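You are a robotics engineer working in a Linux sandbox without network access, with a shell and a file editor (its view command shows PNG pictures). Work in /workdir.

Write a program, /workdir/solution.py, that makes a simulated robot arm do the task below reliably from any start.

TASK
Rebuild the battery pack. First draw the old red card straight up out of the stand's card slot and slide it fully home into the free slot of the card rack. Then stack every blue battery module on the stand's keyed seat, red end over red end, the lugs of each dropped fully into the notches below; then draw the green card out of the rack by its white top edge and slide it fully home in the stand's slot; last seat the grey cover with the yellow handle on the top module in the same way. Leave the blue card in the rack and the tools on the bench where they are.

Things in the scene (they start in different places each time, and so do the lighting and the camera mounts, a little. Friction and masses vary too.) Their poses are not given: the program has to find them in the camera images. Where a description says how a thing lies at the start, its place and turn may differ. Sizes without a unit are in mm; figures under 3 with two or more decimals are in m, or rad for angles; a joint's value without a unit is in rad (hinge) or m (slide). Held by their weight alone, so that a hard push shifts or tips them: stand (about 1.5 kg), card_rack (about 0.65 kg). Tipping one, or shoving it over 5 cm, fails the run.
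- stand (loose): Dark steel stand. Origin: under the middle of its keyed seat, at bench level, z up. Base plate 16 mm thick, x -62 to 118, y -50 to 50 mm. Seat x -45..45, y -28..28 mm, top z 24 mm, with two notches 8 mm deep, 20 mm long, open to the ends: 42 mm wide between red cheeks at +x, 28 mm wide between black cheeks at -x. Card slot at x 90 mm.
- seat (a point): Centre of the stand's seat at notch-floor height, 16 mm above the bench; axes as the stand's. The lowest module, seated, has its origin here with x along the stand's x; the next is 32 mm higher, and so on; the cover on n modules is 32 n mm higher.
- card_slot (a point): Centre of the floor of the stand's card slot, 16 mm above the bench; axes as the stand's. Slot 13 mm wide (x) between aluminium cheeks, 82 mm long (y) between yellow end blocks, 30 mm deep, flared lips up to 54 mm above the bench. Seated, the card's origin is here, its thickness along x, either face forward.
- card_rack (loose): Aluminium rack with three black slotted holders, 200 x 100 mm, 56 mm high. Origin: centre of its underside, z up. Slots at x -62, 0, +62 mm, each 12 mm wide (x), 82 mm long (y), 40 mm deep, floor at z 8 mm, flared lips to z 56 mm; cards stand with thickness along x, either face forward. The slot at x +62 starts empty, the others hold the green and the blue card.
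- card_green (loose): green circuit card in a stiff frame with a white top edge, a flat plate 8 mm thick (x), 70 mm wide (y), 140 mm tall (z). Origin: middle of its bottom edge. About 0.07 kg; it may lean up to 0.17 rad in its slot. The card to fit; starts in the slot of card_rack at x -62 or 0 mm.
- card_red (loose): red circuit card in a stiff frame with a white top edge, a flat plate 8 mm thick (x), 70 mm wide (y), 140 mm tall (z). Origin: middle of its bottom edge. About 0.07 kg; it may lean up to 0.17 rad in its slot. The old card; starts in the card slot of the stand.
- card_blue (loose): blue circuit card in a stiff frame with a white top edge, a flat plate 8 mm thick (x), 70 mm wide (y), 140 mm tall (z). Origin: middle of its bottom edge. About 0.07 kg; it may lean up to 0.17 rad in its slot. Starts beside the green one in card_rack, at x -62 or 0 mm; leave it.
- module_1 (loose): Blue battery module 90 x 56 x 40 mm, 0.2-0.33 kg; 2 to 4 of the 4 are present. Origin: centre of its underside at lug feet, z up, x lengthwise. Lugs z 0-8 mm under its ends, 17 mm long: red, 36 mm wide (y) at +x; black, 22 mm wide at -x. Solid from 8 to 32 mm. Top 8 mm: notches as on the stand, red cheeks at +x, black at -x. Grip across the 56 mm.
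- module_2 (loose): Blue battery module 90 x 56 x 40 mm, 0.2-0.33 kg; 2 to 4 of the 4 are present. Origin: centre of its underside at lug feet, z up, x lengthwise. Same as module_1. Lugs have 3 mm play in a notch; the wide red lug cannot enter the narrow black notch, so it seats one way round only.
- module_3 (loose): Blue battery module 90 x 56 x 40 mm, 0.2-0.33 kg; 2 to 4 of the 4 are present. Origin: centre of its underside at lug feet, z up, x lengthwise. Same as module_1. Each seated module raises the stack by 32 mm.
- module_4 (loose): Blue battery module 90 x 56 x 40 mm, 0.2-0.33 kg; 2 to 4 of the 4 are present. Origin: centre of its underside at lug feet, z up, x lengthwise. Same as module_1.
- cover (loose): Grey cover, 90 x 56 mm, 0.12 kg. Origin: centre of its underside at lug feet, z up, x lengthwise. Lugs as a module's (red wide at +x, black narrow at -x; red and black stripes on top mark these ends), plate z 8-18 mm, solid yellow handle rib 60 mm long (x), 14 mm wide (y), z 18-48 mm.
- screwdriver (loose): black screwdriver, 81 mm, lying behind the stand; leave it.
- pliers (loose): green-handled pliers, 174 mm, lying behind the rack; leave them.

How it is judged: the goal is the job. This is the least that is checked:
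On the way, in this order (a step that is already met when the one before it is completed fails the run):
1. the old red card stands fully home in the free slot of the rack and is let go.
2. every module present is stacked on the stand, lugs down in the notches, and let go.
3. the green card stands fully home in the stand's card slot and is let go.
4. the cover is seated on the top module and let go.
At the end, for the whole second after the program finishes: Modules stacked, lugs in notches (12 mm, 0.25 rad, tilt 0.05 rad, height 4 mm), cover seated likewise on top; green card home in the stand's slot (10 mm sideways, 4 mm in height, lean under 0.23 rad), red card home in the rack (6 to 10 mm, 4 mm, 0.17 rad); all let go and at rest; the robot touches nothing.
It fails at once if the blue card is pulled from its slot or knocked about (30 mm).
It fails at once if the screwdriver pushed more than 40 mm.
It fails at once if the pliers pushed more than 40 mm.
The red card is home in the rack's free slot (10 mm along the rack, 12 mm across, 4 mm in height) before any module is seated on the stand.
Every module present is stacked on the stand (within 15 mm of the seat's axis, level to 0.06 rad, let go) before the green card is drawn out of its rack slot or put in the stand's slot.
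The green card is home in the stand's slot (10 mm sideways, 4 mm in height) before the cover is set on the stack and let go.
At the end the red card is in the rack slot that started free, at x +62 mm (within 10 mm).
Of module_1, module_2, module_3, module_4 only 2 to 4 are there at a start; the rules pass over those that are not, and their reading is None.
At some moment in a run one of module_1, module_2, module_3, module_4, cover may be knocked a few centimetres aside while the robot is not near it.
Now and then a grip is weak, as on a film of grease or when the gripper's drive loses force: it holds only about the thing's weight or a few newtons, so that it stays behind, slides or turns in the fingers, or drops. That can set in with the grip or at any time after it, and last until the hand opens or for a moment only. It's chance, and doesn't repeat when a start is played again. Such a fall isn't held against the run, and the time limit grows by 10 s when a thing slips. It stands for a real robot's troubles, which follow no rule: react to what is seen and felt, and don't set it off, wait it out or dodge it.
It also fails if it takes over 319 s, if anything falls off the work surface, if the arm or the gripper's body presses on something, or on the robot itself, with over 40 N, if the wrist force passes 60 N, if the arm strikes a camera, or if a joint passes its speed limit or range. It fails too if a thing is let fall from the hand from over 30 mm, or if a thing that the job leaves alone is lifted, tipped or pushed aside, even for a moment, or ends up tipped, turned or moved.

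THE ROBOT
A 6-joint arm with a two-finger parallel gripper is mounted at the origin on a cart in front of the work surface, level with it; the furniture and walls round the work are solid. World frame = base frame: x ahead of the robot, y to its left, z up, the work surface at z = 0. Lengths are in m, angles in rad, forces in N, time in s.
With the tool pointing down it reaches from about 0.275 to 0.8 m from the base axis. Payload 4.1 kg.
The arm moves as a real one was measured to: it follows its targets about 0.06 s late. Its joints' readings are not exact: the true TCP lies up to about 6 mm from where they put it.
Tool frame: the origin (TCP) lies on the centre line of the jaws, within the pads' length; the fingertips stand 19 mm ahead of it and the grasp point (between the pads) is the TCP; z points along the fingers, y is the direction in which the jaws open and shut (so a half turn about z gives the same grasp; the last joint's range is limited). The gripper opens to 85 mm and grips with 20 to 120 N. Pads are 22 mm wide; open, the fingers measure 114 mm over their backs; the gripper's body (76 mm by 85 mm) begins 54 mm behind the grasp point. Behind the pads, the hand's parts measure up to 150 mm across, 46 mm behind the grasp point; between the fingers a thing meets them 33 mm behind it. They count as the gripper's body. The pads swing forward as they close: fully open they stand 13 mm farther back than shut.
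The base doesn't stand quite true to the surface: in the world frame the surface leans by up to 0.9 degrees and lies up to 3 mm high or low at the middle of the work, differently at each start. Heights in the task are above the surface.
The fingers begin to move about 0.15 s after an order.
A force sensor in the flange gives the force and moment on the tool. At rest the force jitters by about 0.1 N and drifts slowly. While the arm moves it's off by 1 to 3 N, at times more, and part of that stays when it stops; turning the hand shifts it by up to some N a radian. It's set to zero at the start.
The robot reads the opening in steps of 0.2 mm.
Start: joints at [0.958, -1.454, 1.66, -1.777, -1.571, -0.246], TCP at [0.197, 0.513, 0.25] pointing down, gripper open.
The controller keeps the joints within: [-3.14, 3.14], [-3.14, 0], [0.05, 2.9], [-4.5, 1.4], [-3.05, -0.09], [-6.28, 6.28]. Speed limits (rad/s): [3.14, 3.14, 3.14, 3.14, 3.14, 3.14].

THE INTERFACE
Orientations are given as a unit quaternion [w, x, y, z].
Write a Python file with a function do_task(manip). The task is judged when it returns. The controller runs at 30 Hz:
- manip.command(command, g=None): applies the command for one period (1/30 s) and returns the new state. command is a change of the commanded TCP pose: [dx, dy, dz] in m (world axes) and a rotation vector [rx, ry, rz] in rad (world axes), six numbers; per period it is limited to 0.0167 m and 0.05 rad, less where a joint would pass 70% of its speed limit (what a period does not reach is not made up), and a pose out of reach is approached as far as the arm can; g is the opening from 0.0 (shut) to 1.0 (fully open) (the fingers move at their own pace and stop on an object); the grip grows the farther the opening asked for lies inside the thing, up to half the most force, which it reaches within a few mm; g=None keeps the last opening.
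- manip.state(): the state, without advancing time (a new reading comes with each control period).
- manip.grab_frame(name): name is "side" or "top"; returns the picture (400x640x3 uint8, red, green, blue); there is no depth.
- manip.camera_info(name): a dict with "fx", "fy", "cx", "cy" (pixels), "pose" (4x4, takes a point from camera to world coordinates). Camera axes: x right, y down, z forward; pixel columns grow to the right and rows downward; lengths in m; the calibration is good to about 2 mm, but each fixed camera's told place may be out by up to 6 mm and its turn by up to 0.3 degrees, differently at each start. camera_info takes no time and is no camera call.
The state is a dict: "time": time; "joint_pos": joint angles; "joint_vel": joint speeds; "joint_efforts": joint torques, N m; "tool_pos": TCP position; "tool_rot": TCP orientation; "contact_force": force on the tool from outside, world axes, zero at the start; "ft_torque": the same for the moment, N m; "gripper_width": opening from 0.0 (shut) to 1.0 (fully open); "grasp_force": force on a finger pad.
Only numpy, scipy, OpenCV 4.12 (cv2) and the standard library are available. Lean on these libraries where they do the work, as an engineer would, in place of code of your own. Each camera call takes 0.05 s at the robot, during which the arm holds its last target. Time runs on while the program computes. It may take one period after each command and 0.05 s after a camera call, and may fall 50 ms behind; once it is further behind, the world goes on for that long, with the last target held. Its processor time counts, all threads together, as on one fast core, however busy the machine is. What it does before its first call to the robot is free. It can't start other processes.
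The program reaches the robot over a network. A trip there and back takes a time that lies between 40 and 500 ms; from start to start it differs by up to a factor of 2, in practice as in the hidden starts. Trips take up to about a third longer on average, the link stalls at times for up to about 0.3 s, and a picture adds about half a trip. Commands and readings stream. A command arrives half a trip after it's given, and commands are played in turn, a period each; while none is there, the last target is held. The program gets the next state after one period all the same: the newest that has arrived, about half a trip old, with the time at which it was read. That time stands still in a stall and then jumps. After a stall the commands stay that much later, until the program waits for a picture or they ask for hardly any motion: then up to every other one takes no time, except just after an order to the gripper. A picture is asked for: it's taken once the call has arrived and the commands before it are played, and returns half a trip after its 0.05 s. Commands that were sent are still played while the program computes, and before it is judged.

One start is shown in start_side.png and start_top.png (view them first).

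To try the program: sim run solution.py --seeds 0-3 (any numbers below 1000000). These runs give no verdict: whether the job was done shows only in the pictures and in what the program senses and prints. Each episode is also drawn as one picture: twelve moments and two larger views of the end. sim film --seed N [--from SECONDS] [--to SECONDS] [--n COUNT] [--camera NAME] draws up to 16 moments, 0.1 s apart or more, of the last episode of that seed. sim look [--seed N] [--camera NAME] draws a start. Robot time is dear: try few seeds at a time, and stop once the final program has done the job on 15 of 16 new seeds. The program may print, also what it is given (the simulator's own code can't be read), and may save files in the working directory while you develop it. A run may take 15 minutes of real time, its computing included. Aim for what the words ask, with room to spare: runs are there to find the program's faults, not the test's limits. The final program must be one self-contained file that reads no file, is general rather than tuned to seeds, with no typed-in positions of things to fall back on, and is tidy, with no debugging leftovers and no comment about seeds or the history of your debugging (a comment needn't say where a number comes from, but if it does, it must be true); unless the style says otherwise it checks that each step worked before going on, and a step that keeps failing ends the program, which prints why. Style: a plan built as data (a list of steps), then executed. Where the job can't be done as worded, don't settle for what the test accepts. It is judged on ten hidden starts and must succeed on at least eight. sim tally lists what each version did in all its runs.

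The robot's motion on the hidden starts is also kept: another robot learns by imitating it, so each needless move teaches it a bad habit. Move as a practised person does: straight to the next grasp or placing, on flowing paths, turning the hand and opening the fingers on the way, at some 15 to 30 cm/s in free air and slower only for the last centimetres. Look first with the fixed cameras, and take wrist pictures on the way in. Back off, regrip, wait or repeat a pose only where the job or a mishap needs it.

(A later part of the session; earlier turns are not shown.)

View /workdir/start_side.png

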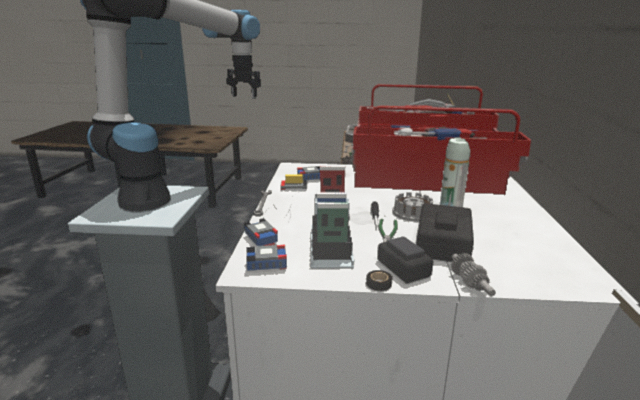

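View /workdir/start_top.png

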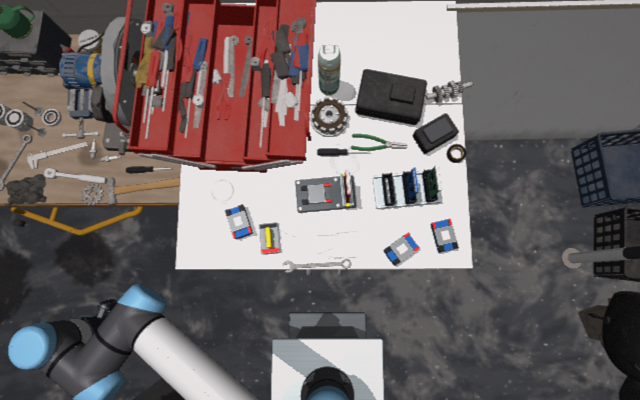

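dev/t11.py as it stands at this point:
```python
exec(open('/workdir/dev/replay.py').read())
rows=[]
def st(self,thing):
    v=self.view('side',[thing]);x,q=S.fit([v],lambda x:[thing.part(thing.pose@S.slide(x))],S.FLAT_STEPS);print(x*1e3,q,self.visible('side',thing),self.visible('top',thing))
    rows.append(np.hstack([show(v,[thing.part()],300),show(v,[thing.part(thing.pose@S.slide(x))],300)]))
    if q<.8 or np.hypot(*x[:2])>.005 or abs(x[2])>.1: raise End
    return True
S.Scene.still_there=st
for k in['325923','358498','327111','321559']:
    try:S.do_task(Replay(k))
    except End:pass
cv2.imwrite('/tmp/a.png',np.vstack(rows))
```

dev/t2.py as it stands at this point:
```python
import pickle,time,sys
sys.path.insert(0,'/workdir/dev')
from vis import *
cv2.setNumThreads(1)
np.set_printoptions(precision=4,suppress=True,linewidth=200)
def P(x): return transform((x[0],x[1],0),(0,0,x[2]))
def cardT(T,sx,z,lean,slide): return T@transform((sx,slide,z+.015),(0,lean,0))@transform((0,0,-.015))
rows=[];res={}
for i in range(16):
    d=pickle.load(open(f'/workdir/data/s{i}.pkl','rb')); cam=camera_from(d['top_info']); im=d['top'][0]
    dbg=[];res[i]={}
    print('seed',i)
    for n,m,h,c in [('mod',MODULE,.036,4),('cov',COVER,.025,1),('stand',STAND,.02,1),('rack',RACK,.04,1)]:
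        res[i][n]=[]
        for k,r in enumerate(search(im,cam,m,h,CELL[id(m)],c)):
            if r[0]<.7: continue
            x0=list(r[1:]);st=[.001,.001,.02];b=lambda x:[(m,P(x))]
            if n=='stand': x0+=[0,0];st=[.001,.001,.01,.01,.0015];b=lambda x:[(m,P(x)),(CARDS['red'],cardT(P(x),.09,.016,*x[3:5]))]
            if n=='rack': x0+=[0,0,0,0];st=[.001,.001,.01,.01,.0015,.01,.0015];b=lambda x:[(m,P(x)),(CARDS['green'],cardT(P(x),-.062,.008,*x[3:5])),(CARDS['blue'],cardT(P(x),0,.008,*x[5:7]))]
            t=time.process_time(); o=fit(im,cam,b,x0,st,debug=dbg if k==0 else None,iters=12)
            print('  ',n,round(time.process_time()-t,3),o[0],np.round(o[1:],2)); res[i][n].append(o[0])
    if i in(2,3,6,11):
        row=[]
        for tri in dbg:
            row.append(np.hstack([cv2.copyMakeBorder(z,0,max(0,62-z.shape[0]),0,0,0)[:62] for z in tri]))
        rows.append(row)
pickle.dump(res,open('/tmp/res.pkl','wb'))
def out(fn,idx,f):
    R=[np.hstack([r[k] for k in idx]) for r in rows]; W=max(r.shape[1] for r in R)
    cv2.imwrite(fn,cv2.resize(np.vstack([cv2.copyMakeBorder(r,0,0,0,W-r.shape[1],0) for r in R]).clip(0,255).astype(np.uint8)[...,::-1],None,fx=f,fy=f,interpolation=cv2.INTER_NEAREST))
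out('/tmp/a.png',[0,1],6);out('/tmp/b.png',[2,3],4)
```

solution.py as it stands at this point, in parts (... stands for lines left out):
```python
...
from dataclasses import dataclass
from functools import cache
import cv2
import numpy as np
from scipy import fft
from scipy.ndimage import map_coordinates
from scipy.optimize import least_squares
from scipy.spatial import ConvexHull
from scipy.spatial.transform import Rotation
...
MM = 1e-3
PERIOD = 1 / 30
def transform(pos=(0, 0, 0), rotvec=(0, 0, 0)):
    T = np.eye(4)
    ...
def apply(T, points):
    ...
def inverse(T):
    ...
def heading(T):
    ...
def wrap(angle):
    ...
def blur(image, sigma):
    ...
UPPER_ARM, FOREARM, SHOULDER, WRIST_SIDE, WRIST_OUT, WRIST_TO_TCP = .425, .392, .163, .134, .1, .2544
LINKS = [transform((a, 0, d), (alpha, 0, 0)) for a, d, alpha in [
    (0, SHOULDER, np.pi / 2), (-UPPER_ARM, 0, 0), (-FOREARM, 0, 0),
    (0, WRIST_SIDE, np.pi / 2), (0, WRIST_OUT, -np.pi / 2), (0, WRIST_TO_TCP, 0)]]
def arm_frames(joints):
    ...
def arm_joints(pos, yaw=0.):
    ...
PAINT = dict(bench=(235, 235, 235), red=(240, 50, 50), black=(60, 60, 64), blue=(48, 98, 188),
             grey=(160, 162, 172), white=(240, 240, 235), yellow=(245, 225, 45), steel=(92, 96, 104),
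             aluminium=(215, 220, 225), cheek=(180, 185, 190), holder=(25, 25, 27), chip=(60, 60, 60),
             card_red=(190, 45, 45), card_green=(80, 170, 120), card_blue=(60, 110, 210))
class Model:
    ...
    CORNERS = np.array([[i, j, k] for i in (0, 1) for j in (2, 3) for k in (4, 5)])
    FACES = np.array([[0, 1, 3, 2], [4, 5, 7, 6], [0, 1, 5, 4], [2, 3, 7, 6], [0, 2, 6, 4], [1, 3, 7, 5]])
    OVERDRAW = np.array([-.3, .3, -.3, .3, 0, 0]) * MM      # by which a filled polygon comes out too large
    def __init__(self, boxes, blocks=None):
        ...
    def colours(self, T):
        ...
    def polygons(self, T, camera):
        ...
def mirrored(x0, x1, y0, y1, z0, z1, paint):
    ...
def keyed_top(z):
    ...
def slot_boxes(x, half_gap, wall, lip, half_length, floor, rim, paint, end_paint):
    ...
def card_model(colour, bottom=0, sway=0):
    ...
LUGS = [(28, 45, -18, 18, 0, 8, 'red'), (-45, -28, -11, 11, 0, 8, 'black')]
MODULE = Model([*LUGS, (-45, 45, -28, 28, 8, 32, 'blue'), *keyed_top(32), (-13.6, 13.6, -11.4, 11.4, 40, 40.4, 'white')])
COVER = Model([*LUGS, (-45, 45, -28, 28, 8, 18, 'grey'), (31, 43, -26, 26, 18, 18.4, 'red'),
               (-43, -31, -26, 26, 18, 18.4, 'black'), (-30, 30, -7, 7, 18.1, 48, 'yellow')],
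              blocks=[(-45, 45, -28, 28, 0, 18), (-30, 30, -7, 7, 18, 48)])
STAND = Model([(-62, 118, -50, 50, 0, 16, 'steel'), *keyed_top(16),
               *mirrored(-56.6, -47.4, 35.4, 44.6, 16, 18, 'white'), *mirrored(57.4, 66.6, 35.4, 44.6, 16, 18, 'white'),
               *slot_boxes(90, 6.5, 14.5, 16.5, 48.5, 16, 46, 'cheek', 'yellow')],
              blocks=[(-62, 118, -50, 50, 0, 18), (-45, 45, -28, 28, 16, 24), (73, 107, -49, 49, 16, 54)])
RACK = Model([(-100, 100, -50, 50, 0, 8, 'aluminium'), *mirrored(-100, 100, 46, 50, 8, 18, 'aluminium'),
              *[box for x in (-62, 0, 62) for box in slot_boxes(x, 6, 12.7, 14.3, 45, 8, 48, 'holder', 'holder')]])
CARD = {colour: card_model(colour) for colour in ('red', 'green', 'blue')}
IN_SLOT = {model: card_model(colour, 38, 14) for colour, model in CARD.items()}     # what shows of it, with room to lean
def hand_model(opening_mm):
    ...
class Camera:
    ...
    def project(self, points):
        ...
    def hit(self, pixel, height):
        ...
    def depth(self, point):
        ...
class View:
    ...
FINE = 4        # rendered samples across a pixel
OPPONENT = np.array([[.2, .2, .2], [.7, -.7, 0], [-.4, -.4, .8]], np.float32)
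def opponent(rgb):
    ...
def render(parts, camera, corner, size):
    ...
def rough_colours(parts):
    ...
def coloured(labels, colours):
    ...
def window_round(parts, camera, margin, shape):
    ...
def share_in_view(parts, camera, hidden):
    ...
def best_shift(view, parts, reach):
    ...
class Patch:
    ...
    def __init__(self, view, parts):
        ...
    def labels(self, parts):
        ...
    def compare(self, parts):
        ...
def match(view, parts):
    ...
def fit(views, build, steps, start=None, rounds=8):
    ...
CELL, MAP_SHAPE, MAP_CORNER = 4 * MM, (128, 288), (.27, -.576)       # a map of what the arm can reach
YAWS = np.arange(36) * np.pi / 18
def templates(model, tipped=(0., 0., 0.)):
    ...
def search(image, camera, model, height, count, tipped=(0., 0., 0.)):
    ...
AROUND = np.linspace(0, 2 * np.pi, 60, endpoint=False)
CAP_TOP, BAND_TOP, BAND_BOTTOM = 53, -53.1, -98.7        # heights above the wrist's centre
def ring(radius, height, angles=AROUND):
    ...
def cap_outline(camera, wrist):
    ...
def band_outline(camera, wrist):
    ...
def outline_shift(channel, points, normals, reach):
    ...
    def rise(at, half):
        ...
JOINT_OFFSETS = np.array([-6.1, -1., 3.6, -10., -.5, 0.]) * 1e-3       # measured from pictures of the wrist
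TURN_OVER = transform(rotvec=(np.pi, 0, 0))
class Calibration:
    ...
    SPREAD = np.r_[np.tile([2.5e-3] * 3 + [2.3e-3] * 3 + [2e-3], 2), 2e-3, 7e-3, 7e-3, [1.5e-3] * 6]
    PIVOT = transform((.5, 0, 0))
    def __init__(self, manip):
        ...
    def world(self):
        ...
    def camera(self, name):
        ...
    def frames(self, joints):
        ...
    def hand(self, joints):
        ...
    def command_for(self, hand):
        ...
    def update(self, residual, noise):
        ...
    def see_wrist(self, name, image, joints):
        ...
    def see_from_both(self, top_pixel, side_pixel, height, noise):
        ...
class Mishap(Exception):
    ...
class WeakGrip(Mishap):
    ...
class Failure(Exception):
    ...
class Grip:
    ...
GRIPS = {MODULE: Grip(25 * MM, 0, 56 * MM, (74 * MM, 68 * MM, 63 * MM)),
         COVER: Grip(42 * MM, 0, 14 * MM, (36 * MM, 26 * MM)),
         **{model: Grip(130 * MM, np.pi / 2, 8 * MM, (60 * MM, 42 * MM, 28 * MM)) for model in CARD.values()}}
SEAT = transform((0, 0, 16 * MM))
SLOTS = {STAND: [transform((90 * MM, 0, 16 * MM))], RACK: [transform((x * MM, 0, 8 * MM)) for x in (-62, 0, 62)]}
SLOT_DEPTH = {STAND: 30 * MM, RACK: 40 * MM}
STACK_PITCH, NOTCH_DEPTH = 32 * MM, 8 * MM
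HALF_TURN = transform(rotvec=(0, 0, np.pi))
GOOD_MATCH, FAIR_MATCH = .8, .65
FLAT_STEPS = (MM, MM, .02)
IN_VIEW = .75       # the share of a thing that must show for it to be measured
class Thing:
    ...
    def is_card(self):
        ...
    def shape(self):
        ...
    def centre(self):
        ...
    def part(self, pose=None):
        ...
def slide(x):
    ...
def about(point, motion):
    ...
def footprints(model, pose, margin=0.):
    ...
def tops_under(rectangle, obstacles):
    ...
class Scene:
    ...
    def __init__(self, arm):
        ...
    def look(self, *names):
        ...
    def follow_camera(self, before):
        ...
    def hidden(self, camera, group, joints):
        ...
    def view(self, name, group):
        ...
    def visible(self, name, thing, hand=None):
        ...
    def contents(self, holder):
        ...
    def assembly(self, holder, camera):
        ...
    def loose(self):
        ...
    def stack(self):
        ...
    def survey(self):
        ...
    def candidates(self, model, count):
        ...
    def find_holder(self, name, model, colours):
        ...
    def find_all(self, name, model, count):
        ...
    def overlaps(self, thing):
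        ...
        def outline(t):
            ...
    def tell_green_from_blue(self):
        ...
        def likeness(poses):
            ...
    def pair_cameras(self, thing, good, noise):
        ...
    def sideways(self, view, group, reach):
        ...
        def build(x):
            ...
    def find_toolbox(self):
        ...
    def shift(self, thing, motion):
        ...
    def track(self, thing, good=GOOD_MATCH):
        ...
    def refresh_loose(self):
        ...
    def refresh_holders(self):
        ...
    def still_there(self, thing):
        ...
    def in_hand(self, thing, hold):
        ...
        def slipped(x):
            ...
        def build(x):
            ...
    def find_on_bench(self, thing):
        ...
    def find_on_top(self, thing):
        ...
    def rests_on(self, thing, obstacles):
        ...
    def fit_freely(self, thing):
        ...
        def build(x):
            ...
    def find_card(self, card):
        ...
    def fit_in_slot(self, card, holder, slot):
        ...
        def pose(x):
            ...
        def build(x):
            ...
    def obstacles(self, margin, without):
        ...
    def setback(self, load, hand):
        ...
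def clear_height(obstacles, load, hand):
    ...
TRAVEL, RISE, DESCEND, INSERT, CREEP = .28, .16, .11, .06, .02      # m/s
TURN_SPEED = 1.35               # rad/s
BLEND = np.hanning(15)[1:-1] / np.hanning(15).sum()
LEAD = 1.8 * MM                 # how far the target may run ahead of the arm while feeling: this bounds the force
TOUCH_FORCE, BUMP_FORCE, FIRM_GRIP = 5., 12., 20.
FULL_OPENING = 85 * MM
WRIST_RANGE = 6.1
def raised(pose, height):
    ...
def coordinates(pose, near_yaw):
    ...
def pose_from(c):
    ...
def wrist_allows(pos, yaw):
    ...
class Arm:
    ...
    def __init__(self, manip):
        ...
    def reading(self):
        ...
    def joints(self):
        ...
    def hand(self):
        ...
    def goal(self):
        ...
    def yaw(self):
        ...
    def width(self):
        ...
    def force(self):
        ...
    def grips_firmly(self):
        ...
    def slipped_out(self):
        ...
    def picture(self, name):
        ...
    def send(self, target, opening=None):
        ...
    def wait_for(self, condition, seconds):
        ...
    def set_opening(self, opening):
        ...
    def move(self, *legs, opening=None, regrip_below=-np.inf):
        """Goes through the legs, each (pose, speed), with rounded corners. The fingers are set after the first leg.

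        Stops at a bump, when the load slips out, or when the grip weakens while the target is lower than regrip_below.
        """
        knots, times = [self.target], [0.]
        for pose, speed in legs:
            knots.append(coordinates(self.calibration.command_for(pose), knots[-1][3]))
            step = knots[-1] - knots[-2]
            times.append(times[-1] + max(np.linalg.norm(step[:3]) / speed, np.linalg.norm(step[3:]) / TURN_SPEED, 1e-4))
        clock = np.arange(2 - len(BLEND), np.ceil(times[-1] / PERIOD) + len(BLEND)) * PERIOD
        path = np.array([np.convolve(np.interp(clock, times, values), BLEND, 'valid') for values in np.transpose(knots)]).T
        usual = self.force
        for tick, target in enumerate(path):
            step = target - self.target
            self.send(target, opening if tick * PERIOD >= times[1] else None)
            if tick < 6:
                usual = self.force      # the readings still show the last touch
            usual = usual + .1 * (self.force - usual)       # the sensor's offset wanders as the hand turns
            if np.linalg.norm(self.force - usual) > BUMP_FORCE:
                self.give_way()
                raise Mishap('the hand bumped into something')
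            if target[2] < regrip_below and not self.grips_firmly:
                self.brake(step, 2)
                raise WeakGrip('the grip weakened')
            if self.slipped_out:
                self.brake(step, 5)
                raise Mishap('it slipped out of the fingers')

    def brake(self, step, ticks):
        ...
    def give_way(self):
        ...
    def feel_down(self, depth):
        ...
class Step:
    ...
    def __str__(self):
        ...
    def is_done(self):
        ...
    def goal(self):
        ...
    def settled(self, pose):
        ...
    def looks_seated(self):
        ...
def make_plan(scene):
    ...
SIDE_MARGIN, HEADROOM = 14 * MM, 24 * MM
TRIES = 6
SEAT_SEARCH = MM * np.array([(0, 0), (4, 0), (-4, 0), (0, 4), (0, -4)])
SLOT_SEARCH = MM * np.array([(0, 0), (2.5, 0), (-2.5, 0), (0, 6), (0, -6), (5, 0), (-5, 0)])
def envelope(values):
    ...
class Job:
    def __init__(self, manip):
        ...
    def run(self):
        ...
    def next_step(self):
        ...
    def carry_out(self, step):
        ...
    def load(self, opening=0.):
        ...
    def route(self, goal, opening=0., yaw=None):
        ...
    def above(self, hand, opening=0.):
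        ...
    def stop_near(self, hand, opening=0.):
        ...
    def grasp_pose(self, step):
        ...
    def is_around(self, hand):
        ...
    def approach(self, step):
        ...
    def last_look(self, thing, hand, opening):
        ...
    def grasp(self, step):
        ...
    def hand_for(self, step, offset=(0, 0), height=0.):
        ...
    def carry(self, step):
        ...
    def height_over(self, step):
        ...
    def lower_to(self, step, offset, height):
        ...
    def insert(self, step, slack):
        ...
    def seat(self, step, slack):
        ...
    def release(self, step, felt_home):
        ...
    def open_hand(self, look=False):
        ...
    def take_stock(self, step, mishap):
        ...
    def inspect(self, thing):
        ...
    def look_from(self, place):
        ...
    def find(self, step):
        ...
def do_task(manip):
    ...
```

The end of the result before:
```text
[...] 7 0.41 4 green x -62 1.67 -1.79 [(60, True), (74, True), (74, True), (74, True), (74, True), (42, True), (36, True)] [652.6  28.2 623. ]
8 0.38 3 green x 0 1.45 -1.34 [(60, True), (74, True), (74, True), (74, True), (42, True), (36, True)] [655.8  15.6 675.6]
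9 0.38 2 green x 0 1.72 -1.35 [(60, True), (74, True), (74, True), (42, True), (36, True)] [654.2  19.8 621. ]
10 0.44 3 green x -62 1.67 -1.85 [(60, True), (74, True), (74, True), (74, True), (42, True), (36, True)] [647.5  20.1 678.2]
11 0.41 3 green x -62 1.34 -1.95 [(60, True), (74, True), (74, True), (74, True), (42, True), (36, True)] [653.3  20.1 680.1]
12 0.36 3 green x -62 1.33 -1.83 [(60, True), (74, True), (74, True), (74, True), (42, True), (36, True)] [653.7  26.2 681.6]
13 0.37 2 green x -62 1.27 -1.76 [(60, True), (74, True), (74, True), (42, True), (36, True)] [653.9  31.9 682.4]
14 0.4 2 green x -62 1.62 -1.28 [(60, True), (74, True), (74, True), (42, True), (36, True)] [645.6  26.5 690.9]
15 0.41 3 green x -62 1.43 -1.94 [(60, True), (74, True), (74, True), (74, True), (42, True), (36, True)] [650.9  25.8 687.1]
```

```bash
cd /workdir; python3 - <<'E'
s=open('solution.py').read()
s=s.replace("            if np.linalg.norm(self.force - usual) > BUMP_FORCE:\n","            if np.linalg.norm(self.force - usual) > BUMP_FORCE and np.linalg.norm(self.force) > np.linalg.norm(usual) + BUMP_FORCE / 2:\n")
open('solution.py','w').write(s)
E
mkdir -p data/old; mv data/run_* data/old/; cat > dev/run.sh <<'E'
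#!/bin/bash
cd /workdir; sim run ${2:-dev/trace.py} --seeds $1 > /tmp/last.log; cat /tmp/last.log >> dev/all.log; cut -c1-170 /tmp/last.log | grep -v -e survey -e drawn -e "printed:" | sed 's/(forces smoothed.*limit)//'
E
chmod +x dev/run.sh; dev/run.sh 1,3,7,8
```

```text
seed 1: ran (53.7 s, 1.35 s of it while the program computed)
  peaks : {'wrist_N': 21.75, 'joint_speed': 0.57}
      6.4 grasp red card w 7.0 hold [   0.1    0.  -129.9] turn 2.68
      8.0    in hand [-0.8  5.7  1.1] 0.94
     10.8 release red card True at [-0.1 -0.3 -0.   0. ] peakF 10.7
     14.9 grasp module 1 w 55.0 hold [ -0.   0. -25.] turn -0.52
     16.3    in hand [ -1.8 -25.1] 0.83
     18.1 release module 1 True at [ 0.1  0.1 -0.3  0. ] peakF 16.5
     20.3    side check module 3 True [-0.2 -0.6] 0.78
            seen module 1 True vs put [ 0.   0.3 -3.8] vs stand [ 0.1  0.4 -3.8]
     21.6 grasp module 3 w 55.3 hold [  0.2   0.  -24.9] turn -2.03
     23.8    in hand [-0.8 46.6] 0.82
     25.5 release module 3 True at [ 0.1  0.1 -0.4  0. ] peakF 8.8
     29.6 grasp module 2 w 55.0 hold [  0.3   0.  -24.9] turn 1.78
     31.6    in hand [ -1.4 -52.3] 0.81
    31.6 s, module 2 to the stand: it has slid by 4 mm in the fingers
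     33.4 release module 2 True at [ 0.1  0.1  0.8 -0. ] peakF 13.4
            seen module 2 True vs put [-0.4  0.1  6.7] vs stand [-0.2  0.4  5.8]
     37.5 grasp green card w 7.0 hold [  -0.1    0.  -130. ] turn -2.67
     40.1    in hand [ 0.3 29.1  2.2] 0.88
     42.7 release green card True at [ 0.3  0.3 -0.4 -0. ] peakF 11.9
     46.8 grasp cover w 12.8 hold [  0.5   0.  -41.8] turn -0.31
     48.8    in hand [0.2 7. ] 0.88
     50.5 release cover True at [ 0.1  0.2 -0.7  0.1] peakF 18.9
            seen cover True vs put [ 0.5 -0.8 -3.3] vs stand [-2.3 -0.6 -5.6]
    The pack is rebuilt.
    KEY 361148
seed 3: ran (67.65 s, 1.42 s of it while the program computed)
  peaks : {'wrist_N': 22.11, 'joint_speed': 0.58}
      5.6 grasp red card w 7.0 hold [   0.    0. -130.] turn 2.85
      7.2    in hand [ 0.5  0.4 -0.7] 0.93
      9.9 release red card True at [-0.  -0.1  0.9 -0.1] peakF 5.6
     14.2 grasp module 1 w 55.0 hold [  0.6   0.  -25. ] turn 0.63
     16.2    in hand [  0.3 -13.7] 0.82
     18.0 release module 1 True at [ 0.1  0.1 -1.   0. ] peakF 10.9
     20.5    side check module 2 True [-0.2 -0.7] 0.81
            seen module 1 True vs put [ 0.2 -0.1  2.9] vs stand [0.3 0.  2.9]
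     21.8 grasp module 2 w 55.0 hold [  0.4   0.  -25.3] turn -0.92
     23.9    in hand [-1.  49.7] 0.82
     25.6 release module 2 True at [-0.  -0.1  1.6 -0. ] peakF 9.2
            seen module 2 True vs put [ 0.3 -0.2  5.7] vs stand [ 0.4 -0.3  7.1]
     29.4 grasp green card w 7.0 hold [  -0.    0. -130.] turn -2.85
     31.5    in hand [2.7 2.6 0.4] 0.79
     34.3 release green card True at [ 0.2  0.3 -0.7  0. ] peakF 13.2
     36.2    side check cover False [ 0.7 -1. ] 0.28
    36.2 s, cover to the stand: it or its neighbour is not where it was
     37.7    find_on_bench cover  None [ 397.  -137.1    0.  -461.7    0.     0. ]
     39.1    side check cover True [ 1.  -1.6] 0.7
     56.7 grasp cover w 13.1 hold [ -1.9   0.  -42.5] turn -1.04
     59.4    in hand [-16.4 386. ] 0.62
     64.3 release cover True at [ 0.  -0.3  1.1 -0. ] peakF 7.3
            seen cover True vs put [ 0.4 -0.9  2.7] vs stand [ 0.7 -1.4  7.6]
    The pack is rebuilt.
    KEY 325923
seed 7: ran (63.22 s, 1.71 s of it while the program computed)
  peaks : {'wrist_N': 21.92, 'joint_speed': 0.55}
      5.5 grasp red card w 7.0 hold [   0.1    0.  -129.9] turn -2.83
      7.0    in hand [ 1.2 -0.4 -1. ] 0.94
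      9.7 release red card True at [-0.3 -0.3  0.   0. ] peakF 16.5
     12.1    side check module 1 True [ 0.2 -1.2] 0.75
     13.3 grasp module 1 w 55.0 hold [  0.2   0.  -25.1] turn -0.01
     15.1    in hand [ -6.4 186.4] 0.75
    15.1 s, module 1 to the stand: it has slid by 14 mm in the fingers
     16.6    SEARCH [4. 0.] stopped at 6.5
     17.8 release module 1 True at [ 4.1 -0.   1.4 -0. ] peakF 19.6
     21.7 grasp module 2 w 55.0 hold [  0.2   0.  -25. ] turn 1.33
     23.5    in hand [ -5.4 161.8] 0.81
    23.5 s, module 2 to the stand: it has slid by 12 mm in the fingers
     25.3 release module 2 True at [ 0.2  0.   1.5 -0. ] peakF 11.4
            seen module 2 True vs put [-0.4 -0.1  7. ] vs stand [ 1.9 -0.   7. ]
     29.1 grasp module 4 w 55.0 hold [ -0.4   0.  -24.8] turn -0.99
     31.1    in hand [ -5.1 166.2] 0.81
    31.1 s, module 4 to the stand: it has slid by 12 mm in the fingers
     32.5    SEARCH [4. 0.] stopped at 6.9
     33.8 release module 4 True at [ 4.2  0.   1.3 -0. ] peakF 24.2
     36.3    side check module 3 True [-0.2 -0.2] 0.82
            seen module 4 True vs put [  2.6  -6.2 -11.5] vs stand [ 7.7 -6.2 -8. ]
     37.6 grasp module 3 w 55.0 hold [  0.    0.  -25.3] turn 1.12
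     39.8    in hand [-0.1 32.7] 0.82
     40.8    SEARCH [4. 0.] stopped at 7.4
     42.2 release module 3 True at [ 4.2  0.1 -0.2 -0. ] peakF 12.8
            seen module 3 True vs put [ 0.6 -0.3 -0.9] vs stand [ 8.6 -3.2 -4.9]
     46.2 grasp green card w 7.0 hold [   0.    0. -130.] turn 2.83
     48.6    in hand [ 2.3 -8.1 -1.1] 0.71
     51.3 release green card True at [ 0.2  0.3 -1.  -0. ] peakF 13.0
     55.6 grasp cover w 12.8 hold [  0.2   0.  -42. ] turn 0.03
     57.5    in hand [0.1 3.1] 0.88
     58.4    SEARCH [4. 0.] stopped at 8.1
     59.9 release cover True at [4.2 0.2 0.2 0. ] peakF 15.8
            seen cover True vs put [-0.2 -0.9 -3.3] vs stand [ 8.5 -2.4 -4.7]
    The pack is rebuilt.
    KEY 336538
seed 8: ran (85.28 s, 2.46 s of it while the program computed)
  peaks : {'wrist_N': 20.98, 'joint_speed': 0.58}
      5.8 grasp red card w 7.0 hold [   0.1    0.  -129.9] turn 2.79
      7.4    in hand [1.  6.3 1. ] 0.96
     10.3 release red card True at [-0.2 -0.4 -0.3  0. ] peakF 14.9
     14.7 grasp module 3 w 55.0 hold [  0.3   0.  -24.9] turn 1.18
     16.4    in hand [ -5.1 133.1] 0.87
    16.4 s, module 3 to the stand: it has slid by 11 mm in the fingers
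     18.1    SEARCH [4. 0.] stopped at 6.3
     19.7 release module 3 True at [4.  0.  0.5 0. ] peakF 7.3
            seen module 3 True vs put [-0.8 -0.2  4.3] vs stand [ 3.2 -0.2  4.4]
     23.4 grasp module 2 w 55.0 hold [  0.2   0.  -25. ] turn 0.17
     25.1    in hand [ -6.2 188.9] 0.89
    25.1 s, module 2 to the stand: it has slid by 14 mm in the fingers
     26.9    SEARCH [4. 0.] stopped at 6.7
     28.4 release module 2 True at [ 4.2  0.1  1.5 -0. ] peakF 7.8
     31.1    side check module 1 True [-0.4 -0.7] 0.79
            seen module 2 True vs put [-1.1 -0.6  3. ] vs stand [ 4.7 -0.6  5.2]
     32.5 grasp module 1 w 55.0 hold [  0.    0.  -24.9] turn 1.7
     34.8    in hand [  -6.3 -192.7] 0.91
    34.8 s, module 1 to the stand: it has slid by 14 mm in the fingers
     36.4    SEARCH [4. 0.] stopped at 6.7
     37.9 release module 1 True at [4.1 0.  1.3 0. ] peakF 13.4
     38.1    find_on_bench cover  None [471.3 269.2   0.  401.7   0.    0. ]
            seen module 1 True vs put [-0.8 -0.6  3.2] vs stand [ 5.7 -0.8  5.8]
     42.4 grasp green card w 7.0 hold [   0.    0. -130.] turn -2.78
     44.8    in hand [  1.6 -25.1  -1.2] 0.77
     47.9 release green card True at [ 0.3  0.5 -0.2  0.1] peakF 18.2
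     51.6 grasp cover w 13.1 hold [ -0.1   0.  -41.9] turn -1.74
     53.9    in hand [ -4.8 165.2] 0.87
    53.9 s, cover to the stand: it has slid by 12 mm in the fingers
     55.4    SEARCH [4. 0.] stopped at 7.7
     56.3    SEARCH [-4.  0.] stopped at 6.9
     57.2    SEARCH [0. 4.] stopped at 8.2
     58.1    SEARCH [ 0. -4.] stopped at 7.7
     59.8 release cover False at [0.1 0.1 7.6 0. ] peakF 11.4
    60.2 s, cover to the stand: it was not felt to be home
     61.8    find_on_bench cover LOST None [  496.9    61.5   112.  -1335.9     0.      0. ]
     61.8    find_on_top cover  None [  496.1    65.4   121.9 -1332.4   -92.8   -71.4]
     64.7 grasp cover w 12.7 hold [ -0.1   0.  -42.1] turn -0.0
     65.7    in hand [-22.1 356.8] 0.86
    65.7 s, cover to the stand: it has slid by 35 mm in the fingers
     67.7    SEARCH [4. 0.] stopped at 5.9
     68.8    SEARCH [-4.  0.] stopped at 4.3
     69.8    SEARCH [0. 4.] stopped at 7.0
     70.9    SEARCH [ 0. -4.] stopped at 5.7
     73.0 release cover False at [0.3 0.  5.5 0. ] peakF 7.9
    73.4 s, cover to the stand: it was not felt to be home
     74.8    find_on_bench cover LOST None [  497.     61.2   112.  -1336.      0.      0. ]
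     74.8    find_on_top cover  None [  496.4    64.4   122.3 -1332.7   -91.3   -73.2]
     78.0 grasp cover w 12.7 hold [ -0.1   0.  -42.1] turn -0.0
     78.9    in hand [-10.1 170.3] 0.86
    78.9 s, cover to the stand: it has slid by 17 mm in the fingers
     80.4    SEARCH [4. 0.] stopped at 7.5
     82.0 release cover True at [4.1 0.2 1.6 0. ] peakF 6.2
            seen cover True vs put [ -1.3  -0.  -13.4] vs stand [  5.6  -0.3 -10.4]
    The pack is rebuilt.
    KEY 327111
    WEAK at [65.1 65.1]
4 run
```

```bash
cd /workdir; cat > dev/t16.py <<'E'
exec(open('/workdir/dev/replay.py').read())
rows=[];f=S.Scene.in_hand
def ih(self,t,hold):
    r=f(self,t,hold)
    if not t.is_card:
        v=self.view('side',[t]);rows.append(show(v,[t.part(self.arm.hand@hold)],210))
        x,q=S.fit([v],lambda x:[t.part(self.arm.hand@S.transform((0,0,x[0]))@hold)],[.001]);print(t.name,round(self.visible('side',t),2),x*1e3,round(q,2))
    return r
S.Scene.in_hand=ih
for k in['336538','327111','325923']:
    try:S.do_task(Replay(k))
    except (End,AssertionError):pass
rows+=[rows[0]*0]*(-len(rows)%3)
cv2.imwrite('/tmp/b.png',np.vstack([np.hstack(rows[i:i+3]) for i in range(0,len(rows),3)]))
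E
export OMP_NUM_THREADS=1 OPENBLAS_NUM_THREADS=1; python3 dev/t16.py | grep -v " s, "; python3 - <<'E'
import pickle
d=pickle.load(open('/workdir/data/run_325923.pkl','rb'));print([(i,p[0],round(p[2]['time'],1)) for i,p in enumerate(d['pics'])][-12:])
E
sim film --seed 3 --from 34 --to 60 --n 12
```

View /tmp/b.png

```text
module 1 0.47 [-0.88] 0.74
module 2 0.62 [0.84] 0.76
module 4 0.62 [0.94] 0.74
module 3 0.63 [1.13] 0.8
cover 0.6 [0.19] 0.88
The pack is rebuilt.
module 3 0.57 [-0.97] 0.76
module 2 0.76 [1.49] 0.75
module 1 0.78 [1.76] 0.76
cover 0.54 [1.06] 0.74
cover 0.55 [-1.12] 0.37
cover 0.56 [-4.42] 0.72
The pack is rebuilt.
module 1 0.6 [0.06] 0.83
module 2 0.86 [0.8] 0.79
cover 0.41 [0.16] 0.58
The pack is rebuilt.
[(17, 'top', 29.1), (18, 'side', 31.5), (19, 'top', 34.6), (20, 'side', 36.2), (21, 'top', 37.5), (22, 'side', 37.7), (23, 'side', 39.1), (24, 'top', 56.6), (25, 'side', 59.4), (26, 'top', 64.6), (27, 'top', 66.0), (28, 'side', 66.2)]
picture: /workdir/pics/part_2_3.png
```

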